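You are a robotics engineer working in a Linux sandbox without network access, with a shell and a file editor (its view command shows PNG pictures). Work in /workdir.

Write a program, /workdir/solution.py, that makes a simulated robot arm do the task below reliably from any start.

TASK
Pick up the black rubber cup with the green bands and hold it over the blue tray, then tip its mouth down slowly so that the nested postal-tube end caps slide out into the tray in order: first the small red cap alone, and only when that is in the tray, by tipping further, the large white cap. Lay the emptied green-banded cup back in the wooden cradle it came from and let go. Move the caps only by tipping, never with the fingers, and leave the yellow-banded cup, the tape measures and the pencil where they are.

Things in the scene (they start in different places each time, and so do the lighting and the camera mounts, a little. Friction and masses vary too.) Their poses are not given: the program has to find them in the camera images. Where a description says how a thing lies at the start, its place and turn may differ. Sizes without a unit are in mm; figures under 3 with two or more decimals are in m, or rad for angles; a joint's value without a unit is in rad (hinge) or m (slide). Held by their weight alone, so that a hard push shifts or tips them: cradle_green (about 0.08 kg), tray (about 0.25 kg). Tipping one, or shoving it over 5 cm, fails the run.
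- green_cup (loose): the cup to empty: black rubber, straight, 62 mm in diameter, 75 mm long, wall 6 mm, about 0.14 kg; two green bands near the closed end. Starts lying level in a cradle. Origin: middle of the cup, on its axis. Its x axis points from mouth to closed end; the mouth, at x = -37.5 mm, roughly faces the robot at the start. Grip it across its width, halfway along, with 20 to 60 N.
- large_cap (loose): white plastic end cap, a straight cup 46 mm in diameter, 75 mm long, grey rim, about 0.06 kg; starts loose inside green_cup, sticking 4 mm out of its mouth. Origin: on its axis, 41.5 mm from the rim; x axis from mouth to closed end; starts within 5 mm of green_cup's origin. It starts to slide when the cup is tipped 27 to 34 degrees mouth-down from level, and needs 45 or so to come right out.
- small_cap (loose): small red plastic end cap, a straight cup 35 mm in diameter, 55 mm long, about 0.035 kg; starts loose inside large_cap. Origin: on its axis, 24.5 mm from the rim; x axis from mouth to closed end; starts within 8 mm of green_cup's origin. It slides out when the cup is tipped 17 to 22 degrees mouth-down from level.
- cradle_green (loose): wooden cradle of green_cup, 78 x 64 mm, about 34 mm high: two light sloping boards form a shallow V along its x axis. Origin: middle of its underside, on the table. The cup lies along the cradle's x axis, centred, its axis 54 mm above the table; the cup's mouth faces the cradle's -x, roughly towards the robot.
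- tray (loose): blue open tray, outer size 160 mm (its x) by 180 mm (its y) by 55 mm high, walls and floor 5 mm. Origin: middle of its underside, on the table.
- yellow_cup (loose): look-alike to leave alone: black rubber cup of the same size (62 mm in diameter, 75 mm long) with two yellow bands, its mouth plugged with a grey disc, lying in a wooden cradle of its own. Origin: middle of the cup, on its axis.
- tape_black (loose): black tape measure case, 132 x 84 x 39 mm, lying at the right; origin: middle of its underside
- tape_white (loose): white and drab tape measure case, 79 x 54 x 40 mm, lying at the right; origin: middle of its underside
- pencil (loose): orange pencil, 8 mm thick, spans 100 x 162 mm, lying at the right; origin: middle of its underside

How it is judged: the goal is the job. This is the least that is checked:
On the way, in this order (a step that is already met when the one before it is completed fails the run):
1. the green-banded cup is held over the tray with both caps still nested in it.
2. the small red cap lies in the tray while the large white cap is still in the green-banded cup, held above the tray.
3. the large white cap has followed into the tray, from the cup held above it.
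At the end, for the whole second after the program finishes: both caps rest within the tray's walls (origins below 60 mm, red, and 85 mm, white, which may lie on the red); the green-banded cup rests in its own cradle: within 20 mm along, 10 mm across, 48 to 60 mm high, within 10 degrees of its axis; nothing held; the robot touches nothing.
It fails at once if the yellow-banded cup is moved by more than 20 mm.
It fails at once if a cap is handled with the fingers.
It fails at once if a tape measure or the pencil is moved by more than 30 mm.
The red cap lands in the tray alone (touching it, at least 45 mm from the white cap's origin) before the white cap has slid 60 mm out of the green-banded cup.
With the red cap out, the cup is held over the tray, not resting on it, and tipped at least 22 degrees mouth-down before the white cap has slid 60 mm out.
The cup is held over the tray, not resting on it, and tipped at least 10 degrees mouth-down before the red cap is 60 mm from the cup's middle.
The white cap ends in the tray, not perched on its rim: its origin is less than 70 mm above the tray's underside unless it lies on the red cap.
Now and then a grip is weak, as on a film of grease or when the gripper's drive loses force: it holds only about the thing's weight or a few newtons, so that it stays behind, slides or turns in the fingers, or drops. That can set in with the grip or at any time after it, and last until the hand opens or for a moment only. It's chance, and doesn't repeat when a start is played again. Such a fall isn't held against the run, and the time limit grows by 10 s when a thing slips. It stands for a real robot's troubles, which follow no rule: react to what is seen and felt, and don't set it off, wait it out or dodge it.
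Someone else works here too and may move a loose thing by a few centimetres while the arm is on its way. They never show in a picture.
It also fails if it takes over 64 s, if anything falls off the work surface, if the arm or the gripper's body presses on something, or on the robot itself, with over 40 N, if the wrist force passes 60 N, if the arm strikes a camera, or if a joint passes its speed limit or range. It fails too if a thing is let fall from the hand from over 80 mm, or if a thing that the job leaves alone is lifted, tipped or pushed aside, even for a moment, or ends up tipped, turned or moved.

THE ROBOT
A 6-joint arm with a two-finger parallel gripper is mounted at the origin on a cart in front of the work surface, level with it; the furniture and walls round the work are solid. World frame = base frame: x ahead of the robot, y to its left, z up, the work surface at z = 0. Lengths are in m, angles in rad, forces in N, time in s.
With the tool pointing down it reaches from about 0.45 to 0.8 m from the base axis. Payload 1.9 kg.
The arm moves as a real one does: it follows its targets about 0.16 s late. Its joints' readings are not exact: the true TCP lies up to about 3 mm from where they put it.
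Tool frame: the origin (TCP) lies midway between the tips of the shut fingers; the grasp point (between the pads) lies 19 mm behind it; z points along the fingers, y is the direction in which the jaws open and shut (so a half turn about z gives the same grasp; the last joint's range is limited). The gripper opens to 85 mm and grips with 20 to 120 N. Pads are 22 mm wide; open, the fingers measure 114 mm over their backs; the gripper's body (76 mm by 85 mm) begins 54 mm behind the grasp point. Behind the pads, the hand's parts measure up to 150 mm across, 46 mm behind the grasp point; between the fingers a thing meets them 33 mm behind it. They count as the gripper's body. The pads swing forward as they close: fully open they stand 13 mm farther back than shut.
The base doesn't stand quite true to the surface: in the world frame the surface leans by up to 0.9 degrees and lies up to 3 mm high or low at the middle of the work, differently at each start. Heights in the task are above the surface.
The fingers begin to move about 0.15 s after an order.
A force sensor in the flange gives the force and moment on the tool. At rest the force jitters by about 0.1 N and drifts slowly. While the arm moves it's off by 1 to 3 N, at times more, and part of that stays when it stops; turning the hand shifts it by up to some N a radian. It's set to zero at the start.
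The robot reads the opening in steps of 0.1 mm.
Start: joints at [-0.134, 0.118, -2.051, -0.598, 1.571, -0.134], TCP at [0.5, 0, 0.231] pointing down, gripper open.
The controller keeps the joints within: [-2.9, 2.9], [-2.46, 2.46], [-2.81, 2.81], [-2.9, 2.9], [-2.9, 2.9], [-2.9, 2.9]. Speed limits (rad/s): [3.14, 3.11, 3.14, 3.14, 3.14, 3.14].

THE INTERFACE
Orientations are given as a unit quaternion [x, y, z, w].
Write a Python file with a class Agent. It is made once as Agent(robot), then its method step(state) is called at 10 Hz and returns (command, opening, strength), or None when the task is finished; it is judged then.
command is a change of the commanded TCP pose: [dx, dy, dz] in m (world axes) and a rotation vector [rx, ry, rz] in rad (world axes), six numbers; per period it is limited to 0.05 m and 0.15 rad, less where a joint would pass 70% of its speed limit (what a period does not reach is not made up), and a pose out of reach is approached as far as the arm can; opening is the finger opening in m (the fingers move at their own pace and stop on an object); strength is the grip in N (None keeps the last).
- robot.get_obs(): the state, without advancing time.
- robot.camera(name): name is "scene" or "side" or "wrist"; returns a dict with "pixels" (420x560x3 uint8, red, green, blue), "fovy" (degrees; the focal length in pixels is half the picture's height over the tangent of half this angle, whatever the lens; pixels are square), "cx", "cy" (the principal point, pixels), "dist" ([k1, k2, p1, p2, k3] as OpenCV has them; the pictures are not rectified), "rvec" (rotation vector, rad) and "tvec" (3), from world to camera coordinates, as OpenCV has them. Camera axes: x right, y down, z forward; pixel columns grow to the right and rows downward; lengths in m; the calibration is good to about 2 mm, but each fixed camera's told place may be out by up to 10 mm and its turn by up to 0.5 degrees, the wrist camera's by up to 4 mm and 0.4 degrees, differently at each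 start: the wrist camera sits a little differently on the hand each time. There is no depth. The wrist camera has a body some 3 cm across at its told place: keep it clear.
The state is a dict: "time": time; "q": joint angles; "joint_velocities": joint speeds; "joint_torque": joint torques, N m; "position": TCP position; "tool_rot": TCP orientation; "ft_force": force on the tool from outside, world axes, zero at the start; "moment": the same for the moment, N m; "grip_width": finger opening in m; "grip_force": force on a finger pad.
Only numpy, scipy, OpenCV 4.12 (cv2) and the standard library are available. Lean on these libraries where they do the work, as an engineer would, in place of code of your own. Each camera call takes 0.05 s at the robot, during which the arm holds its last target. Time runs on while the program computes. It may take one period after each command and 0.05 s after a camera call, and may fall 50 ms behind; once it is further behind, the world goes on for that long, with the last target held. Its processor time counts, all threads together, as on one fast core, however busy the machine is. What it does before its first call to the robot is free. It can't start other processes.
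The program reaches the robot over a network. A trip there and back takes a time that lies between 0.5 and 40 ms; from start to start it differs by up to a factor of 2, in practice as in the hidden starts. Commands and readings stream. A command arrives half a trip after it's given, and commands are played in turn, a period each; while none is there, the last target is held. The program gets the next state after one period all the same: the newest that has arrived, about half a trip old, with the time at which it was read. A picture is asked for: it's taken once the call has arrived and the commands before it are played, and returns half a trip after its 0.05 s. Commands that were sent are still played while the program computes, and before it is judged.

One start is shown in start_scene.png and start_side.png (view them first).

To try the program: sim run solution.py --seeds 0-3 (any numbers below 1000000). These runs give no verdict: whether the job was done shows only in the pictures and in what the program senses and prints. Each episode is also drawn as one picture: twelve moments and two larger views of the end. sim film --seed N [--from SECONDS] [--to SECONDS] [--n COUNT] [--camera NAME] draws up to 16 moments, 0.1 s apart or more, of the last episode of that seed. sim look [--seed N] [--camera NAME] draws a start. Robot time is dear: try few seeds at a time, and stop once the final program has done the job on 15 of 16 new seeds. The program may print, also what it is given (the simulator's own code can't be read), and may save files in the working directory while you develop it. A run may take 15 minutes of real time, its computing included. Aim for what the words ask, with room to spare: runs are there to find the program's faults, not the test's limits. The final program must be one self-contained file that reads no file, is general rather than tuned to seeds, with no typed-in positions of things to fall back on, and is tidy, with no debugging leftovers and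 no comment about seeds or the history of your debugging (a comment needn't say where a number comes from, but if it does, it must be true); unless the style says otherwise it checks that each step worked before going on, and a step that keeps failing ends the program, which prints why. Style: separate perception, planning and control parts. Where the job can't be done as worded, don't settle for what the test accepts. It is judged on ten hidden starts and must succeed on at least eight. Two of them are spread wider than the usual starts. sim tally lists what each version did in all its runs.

View /workdir/start_scene.png

View /workdir/start_side.png

```bash
cd /workdir; ls -la; sim --help; sim run --help; sim look --help; sim film --help; nproc; python3 -V
```

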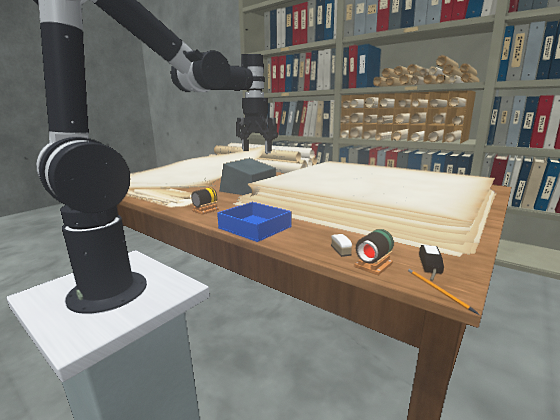

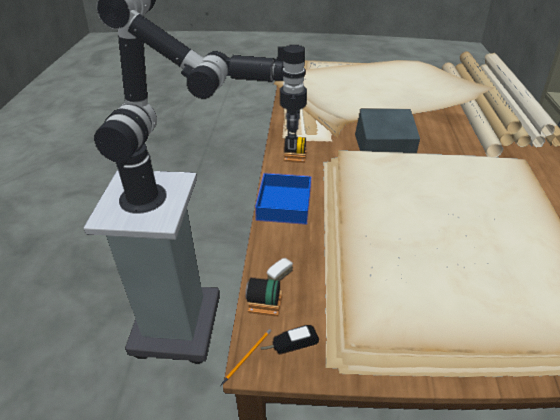

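```text
total 680
drwxr-xr-x  3 agent agent   4096 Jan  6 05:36 .
drwxr-xr-x 23 root  root    4096 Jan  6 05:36 ..
drwxr-xr-x  2 agent agent   4096 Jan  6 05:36 pics
-rw-r--r--  1 agent agent 347484 Jan  1  1970 start_scene.png
-rw-r--r--  1 agent agent 335506 Jan  1  1970 start_side.png
usage: sim [-h] {run,look,film,tally} ...

positional arguments:
  {run,look,film,tally}

options:
  -h, --help            show this help message and exit
usage: sim run [-h] [--seeds SEEDS] [--film] program

positional arguments:
  program

options:
  -h, --help     show this help message and exit
  --seeds SEEDS
  --film
usage: sim look [-h] [--seed SEED] [--camera CAMERA]

options:
  -h, --help       show this help message and exit
  --seed SEED
  --camera CAMERA
usage: sim film [-h] [--seed SEED] [--from START] [--to STOP] [--n N]
                [--camera CAMERA]

options:
  -h, --help       show this help message and exit
  --seed SEED
  --from START
  --to STOP
  --n N
  --camera CAMERA
4
Python 3.13.15
```

```bash
cd /workdir; mkdir -p d; cat > probe.py <<'E'
import numpy as np, pickle, time, os
class Agent:
    def __init__(s, robot): s.r=robot
    def step(s, st):
        c={n:s.r.camera(n) for n in ('scene','side','wrist')}
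        k=len([f for f in os.listdir('/workdir/d') if f.startswith('start')])
        pickle.dump((st,c),open('/workdir/d/start_%d_%d.pkl'%(k,os.getpid()),'wb'))
        print(k,os.getpid(),st)
        for n in c: print(n,{k:v for k,v in c[n].items() if k!='pixels'})
        return None
E
time sim run probe.py --seeds 0-1; ls d pics; sim look --seed 2; sim look --seed 2 --camera wrist; sim tally
```

```text
seed 0: ran (1.52 s)
  peaks (forces smoothed over 0.04 s; joint_speed as a share of its limit): {'wrist_N': 0.02, 'joint_speed': 0.0}
  printed:
    0 862 {'time': 0.0, 'q': array([-0.13401003,  0.11819368, -2.0513502 , -0.59755395,  1.57080182,
           -0.13404333]), 'joint_velocities': array([ 3.62337388e-04, -1.94301960e-04, -6.80120007e-04,  7.94742856e-05,
           -6.54052739e-04,  2.07918098e-05]), 'joint_torque': array([-1.35408944e-01, -1.84530772e+01,  1.83795287e+01, -4.42086676e+00,
           -1.24066224e-02,  1.23836534e-02]), 'position': array([4.99759384e-01, 4.91753073e-05, 2.30803010e-01]), 'tool_rot': array([ 9.99999822e-01,  1.66462873e-05, -5.91079929e-04, -8.24699831e-05]), 'ft_force': array([0., 0., 0.]), 'moment': array([-4.81820628e-05, -6.77937016e-04,  4.10091151e-04]), 'grip_force': 0.0, 'grip_width': 0.085347}
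    scene {'fovy': 68.2390654750885, 'cx': 278.36912530959364, 'cy': 211.74522443808945, 'dist': array([-0.03646504,  0.        ,  0.        ,  0.        ,  0.        ]), 'rvec': array([ 1.70652805, -0.88206228,  0.59159901]), 'tvec': array([-0.39589339,  0.16738831,  0.66247732])}
    side {'fovy': 50.35262002159359, 'cx': 284.90689618804356, 'cy': 215.19931248551583, 'dist': array([-0.14148783,  0.        ,  0.        ,  0.        ,  0.        ]), 'rvec': array([ 2.27278218,  0.03562284, -0.04529242]), 'tvec': array([-0.46636679, -0.04032   ,  1.47248539])}
    wrist {'fovy': 50.45031225264562, 'cx': 273.9214805459861, 'cy': 210.48765748042825, 'dist': array([-0.14062979,  0.        ,  0.        ,  0.        ,  0.        ]), 'rvec': array([-2.07880118,  2.07871412,  0.28003419]), 'tvec': array([-0.01524524,  0.44710604,  0.51039015])}
seed 1: ran (1.53 s)
  peaks (forces smoothed over 0.04 s; joint_speed as a share of its limit): {'wrist_N': 0.02, 'joint_speed': 0.0}
  printed:
    1 863 {'time': 0.0, 'q': array([-0.13399543,  0.11820418, -2.05138615, -0.59757306,  1.57080495,
           -0.13399004]), 'joint_velocities': array([-1.53404721e-04,  9.57063060e-05, -1.01786194e-03, -3.13203361e-04,
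            6.87995348e-04,  7.53828279e-04]), 'joint_torque': array([ 9.46677208e-03, -2.47296129e+01,  1.52651264e+01, -4.42613506e+00,
            3.14835329e-02,  2.89153648e-02]), 'position': array([4.99749573e-01, 5.84988878e-05, 2.30785597e-01]), 'tool_rot': array([ 9.99999814e-01, -2.70164200e-06, -6.04423667e-04, -8.58260123e-05]), 'ft_force': array([0., 0., 0.]), 'moment': array([0.00785768, 0.00523815, 0.00296086]), 'grip_force': 0.0, 'grip_width': 0.085347}
    scene {'fovy': 68.2390654750885, 'cx': 278.36912530959364, 'cy': 211.74522443808945, 'dist': array([-0.03646504,  0.        ,  0.        ,  0.        ,  0.        ]), 'rvec': array([ 1.73596103, -0.86740302,  0.60893114]), 'tvec': array([-0.39809247,  0.16378342,  0.63676767])}
    side {'fovy': 50.35262002159359, 'cx': 284.90689618804356, 'cy': 215.19931248551583, 'dist': array([-0.14148783,  0.        ,  0.        ,  0.        ,  0.        ]), 'rvec': array([ 2.3127582 ,  0.0614518 , -0.05876879]), 'tvec': array([-0.4678865 , -0.07681071,  1.48970334])}
    wrist {'fovy': 50.45031225264562, 'cx': 273.9214805459861, 'cy': 210.48765748042825, 'dist': array([-0.14062979,  0.        ,  0.        ,  0.        ,  0.        ]), 'rvec': array([-2.07879354,  2.07871891,  0.28003354]), 'tvec': array([-0.01524927,  0.4471021 ,  0.51039061])}
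2 run
d:
start_0_862.pkl
start_1_863.pkl

pics:
picture: /workdir/pics/look_1.png
picture: /workdir/pics/look_2.png
version 1, probe.py: 2 runs, on seeds 0-1; peak wrist force 0 N, highest fall 0 mm, largest shift of a thing to be left alone 0 mm
The program as it stands hasn't run.

real	0m5.908s
user	0m0.028s
sys	0m0.000s
```

View /workdir/pics/look_1.png

View /workdir/pics/look_2.png

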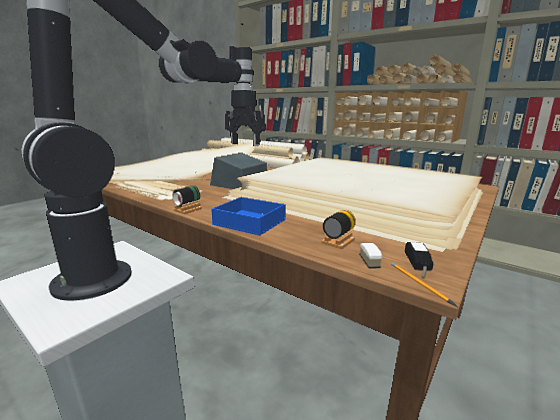

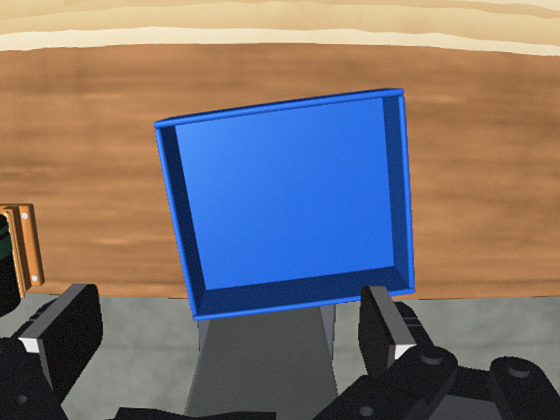

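```bash
cd /workdir; for s in 3 4 5 6 7 8 9 10 11 12 13 14; do sim look --seed $s --camera side; done; cat > m.py <<'E'
import sys,cv2,numpy as np
out=sys.argv[1]; n=int(sys.argv[2]); ims=[cv2.imread(f) for f in sys.argv[3:]]
while len(ims)%n: ims.append(ims[0]*0)
cv2.imwrite(out,np.vstack([np.hstack(ims[i:i+n]) for i in range(0,len(ims),n)]))
E
python3 - <<'E'
import cv2,numpy as np,pickle,glob
from scipy.spatial.transform import Rotation as R
ims=[cv2.resize(cv2.imread(f'pics/look_{i}.png')[90:420,190:380],None,fx=1.6,fy=1.6) for i in range(3,15)]
cv2.imwrite('o.png',np.vstack([np.hstack(ims[:6]),np.hstack(ims[6:])]))
np.set_printoptions(precision=4,suppress=True)
for f in glob.glob('d/start*'):
    st,c=pickle.load(open(f,'rb'))
    for n in c:
        Rc=R.from_rotvec(c[n]['rvec']).as_matrix(); p=-Rc.T@c[n]['tvec']; print(n,p)
    Rt=R.from_quat(st['tool_rot']).as_matrix()
    print(Rt.T@(p-st['position']),Rt.T@Rc.T)
E
```

View /workdir/o.png

```text
picture: /workdir/pics/look_3.png
picture: /workdir/pics/look_4.png
picture: /workdir/pics/look_5.png
picture: /workdir/pics/look_6.png
picture: /workdir/pics/look_7.png
picture: /workdir/pics/look_8.png
picture: /workdir/pics/look_9.png
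picture: /workdir/pics/look_10.png
picture: /workdir/pics/look_11.png
picture: /workdir/pics/look_12.png
picture: /workdir/pics/look_13.png
picture: /workdir/pics/look_14.png
scene [-0.1943 -0.6548  0.3525]
side [ 0.5613 -1.1165  0.9394]
wrist [ 0.5661 -0.0154  0.3741]
[ 0.0661  0.0155 -0.1434] [[-0.     -0.9648 -0.263 ]
 [ 1.      0.0001 -0.0003]
 [ 0.0003 -0.263   0.9648]]
scene [-0.2164 -0.6775  0.3431]
side [ 0.5322 -1.1294  0.9102]
wrist [ 0.5661 -0.0154  0.3741]
[ 0.0661  0.0154 -0.1434] [[-0.     -0.9648 -0.2631]
 [ 1.      0.     -0.0003]
 [ 0.0003 -0.2631  0.9648]]
```

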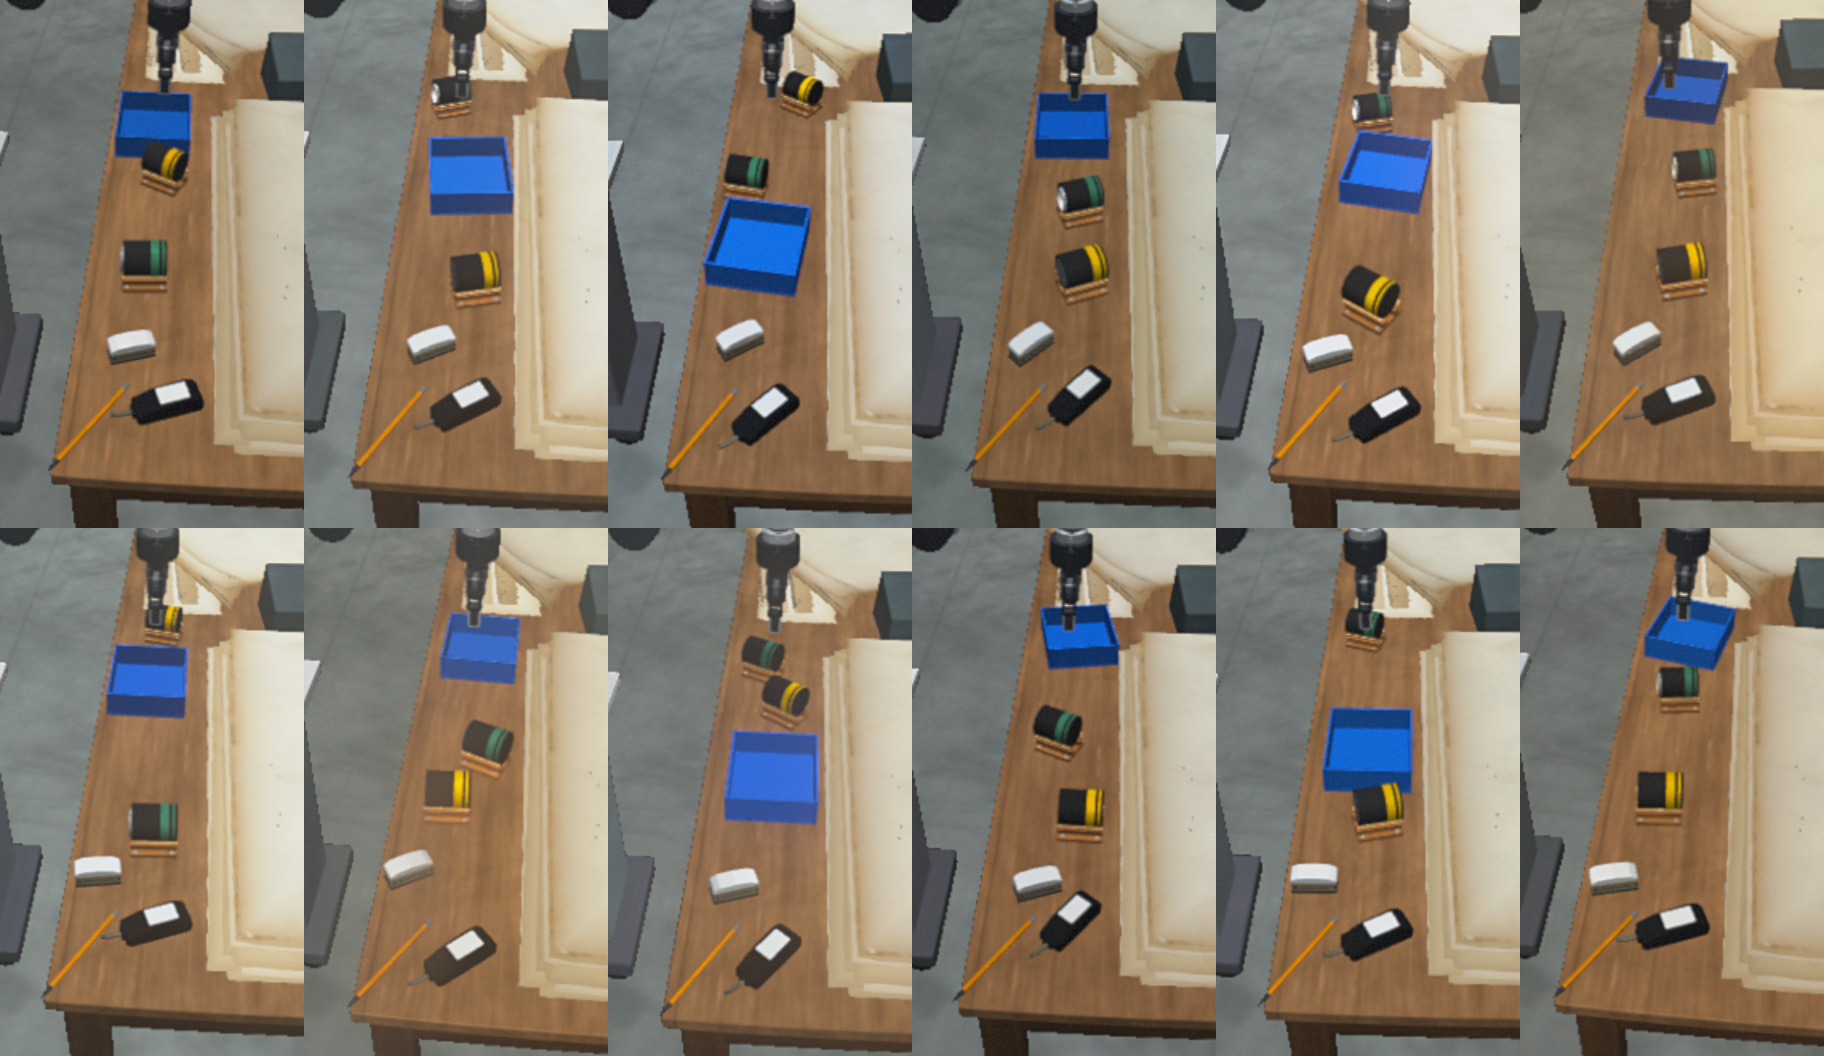

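```bash
cd /workdir; cat > probe.py <<'E'
import numpy as np, pickle, os, cv2
from scipy.spatial.transform import Rotation as R
DOWN=R.from_euler('x',np.pi)
def hit(c,uv,z):
    f=210/np.tan(np.radians(c['fovy'])/2);K=np.array([[f,0,c['cx']],[0,f,c['cy']],[0,0,1]])
    n=cv2.undistortPoints(np.float64(uv).reshape(-1,1,2),K,c['dist']).reshape(-1,2)
    Rc=R.from_rotvec(c['rvec']).as_matrix(); p=-Rc.T@c['tvec']; d=np.c_[n,np.ones(len(n))]@Rc
    return p+d*((z-p[2])/d[:,2:])
def find(c,lo,hi,z):
    m=cv2.inRange(cv2.cvtColor(c['pixels'],cv2.COLOR_RGB2HSV),lo,hi)
    if not m.any(): return np.zeros((0,3))
    P=hit(c,np.argwhere(m)[:,::-1],z)
    return P[(P[:,0]>.38)&(P[:,0]<.66)&(abs(P[:,1])<.45)]
class Agent:
    def __init__(s, robot): s.r=robot; s.g=s.run(); s.log=[]; s.pics=[]; s.o=.085
    def step(s, st):
        s.st=st; s.log.append(st)
        c=next(s.g,None)
        if c is None:
            pickle.dump((s.log,s.pics),open('/workdir/d/p2_%d.pkl'%os.getpid(),'wb')); print(os.getpid()); return None
        return c,s.o,40
    def snap(s,tag):
        c={n:s.r.camera(n) for n in ('scene','side','wrist')}; s.pics.append((tag,s.r.get_obs(),c)); return c
    def go(s,p,r,T,w=4):
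        p=np.array(p);dp=p-s.p; dr=(r*s.R.inv()).as_rotvec(); t=np.linspace(0,1,int(T*10)+1); u=np.diff(t*t*(3-2*t))
        for k in u: yield np.r_[dp,dr]*k
        s.p=p;s.R=r
        for i in range(w): yield np.zeros(6)
    def run(s):
        s.p=np.array(s.st['position']);s.R=R.from_quat(s.st['tool_rot'])
        G=((60,70,35),(90,255,255))
        c=s.snap('start')
        g=np.median(np.vstack([find(c[n],*G,.07) for n in c]),0); t=np.median(find(c['side'],(100,130,50),(125,255,255),.03),0); print(g,t)
        yield from s.go([t[0],t[1],.2],DOWN,1.5); s.snap('tray')
        yield from s.go([g[0]-.03,g[1],.2],DOWN,2); c=s.snap('cup high')
        P=find(c['wrist'],*G,.075); g=P.mean(0); v=np.linalg.svd((P-g)[:,:2],full_matrices=False)[2][1]; v*=np.sign(v[0]); yaw=np.arctan2(v[1],v[0]); g[:2]-=v*.021
        print(g,yaw); r=R.from_euler('z',yaw)*DOWN
        yield from s.go([g[0],g[1],.12],r,1.2); s.snap('cup low')
        yield from s.go([g[0],g[1],.037],r,1.2); s.snap('grasp')
        s.o=0
        yield from s.go(s.p,r,1); s.snap('closed')
        yield from s.go([g[0],g[1],.14],r,1.2); s.snap('lift')
        yield from s.go([g[0]-.04,g[1],.14],r,.8); s.snap('back')
        yield from s.go([t[0]-.03,t[1],.2],DOWN,2); s.snap('tray held')
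        r2=R.from_euler('z',-np.pi/2)*DOWN
        yield from s.go([t[0],t[1],.16],r2,2); s.snap('tray yaw')
        p0=np.array([t[0],t[1]-.045,.105])
        for a,T in [(12,1.5),(16,.5),(19,.5),(22,.5),(24,.5),(24,.5),(30,.8),(35,.5),(40,.5),(45,.5),(50,.5),(55,.5),(0,2)]:
            r3=R.from_euler('x',-np.radians(a))*r2
            yield from s.go(p0+r3.apply([0,0,.017])+[0,0,.012*(a>28)+.04*(a==0)],r3,T,2); s.snap('tilt %d'%a)
E
sim run probe.py --seeds 6; ls pics d; sim tally
```

```text
seed 6: ran (35.64 s, 0.06 s of it while the program computed)
  peaks (forces smoothed over 0.04 s; joint_speed as a share of its limit): {'wrist_N': 10.37, 'joint_speed': 0.37}
  printed:
    [ 0.52895584 -0.08330859  0.07      ] [0.49206124 0.18852911 0.03      ]
    [ 0.51115067 -0.0917094   0.075     ] 0.3128977254787778
    1077
seed 6 drawn, picture: /workdir/pics/film_3_6.png
1 run
d:
p2_1077.pkl
start_0_862.pkl
start_1_863.pkl

pics:
film_3_6.png
look_1.png
look_10.png
look_11.png
look_12.png
look_13.png
look_14.png
look_2.png
look_3.png
look_4.png
look_5.png
look_6.png
look_7.png
look_8.png
look_9.png
version 1, probe.py: 2 runs, on seeds 0-1; peak wrist force 0 N, highest fall 0 mm, largest shift of a thing to be left alone 0 mm
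version 2, probe.py: 1 runs, on seeds 6; peak wrist force 10 N, highest fall 27 mm, largest shift of a thing to be left alone 0 mm
The program as it stands hasn't run.
```

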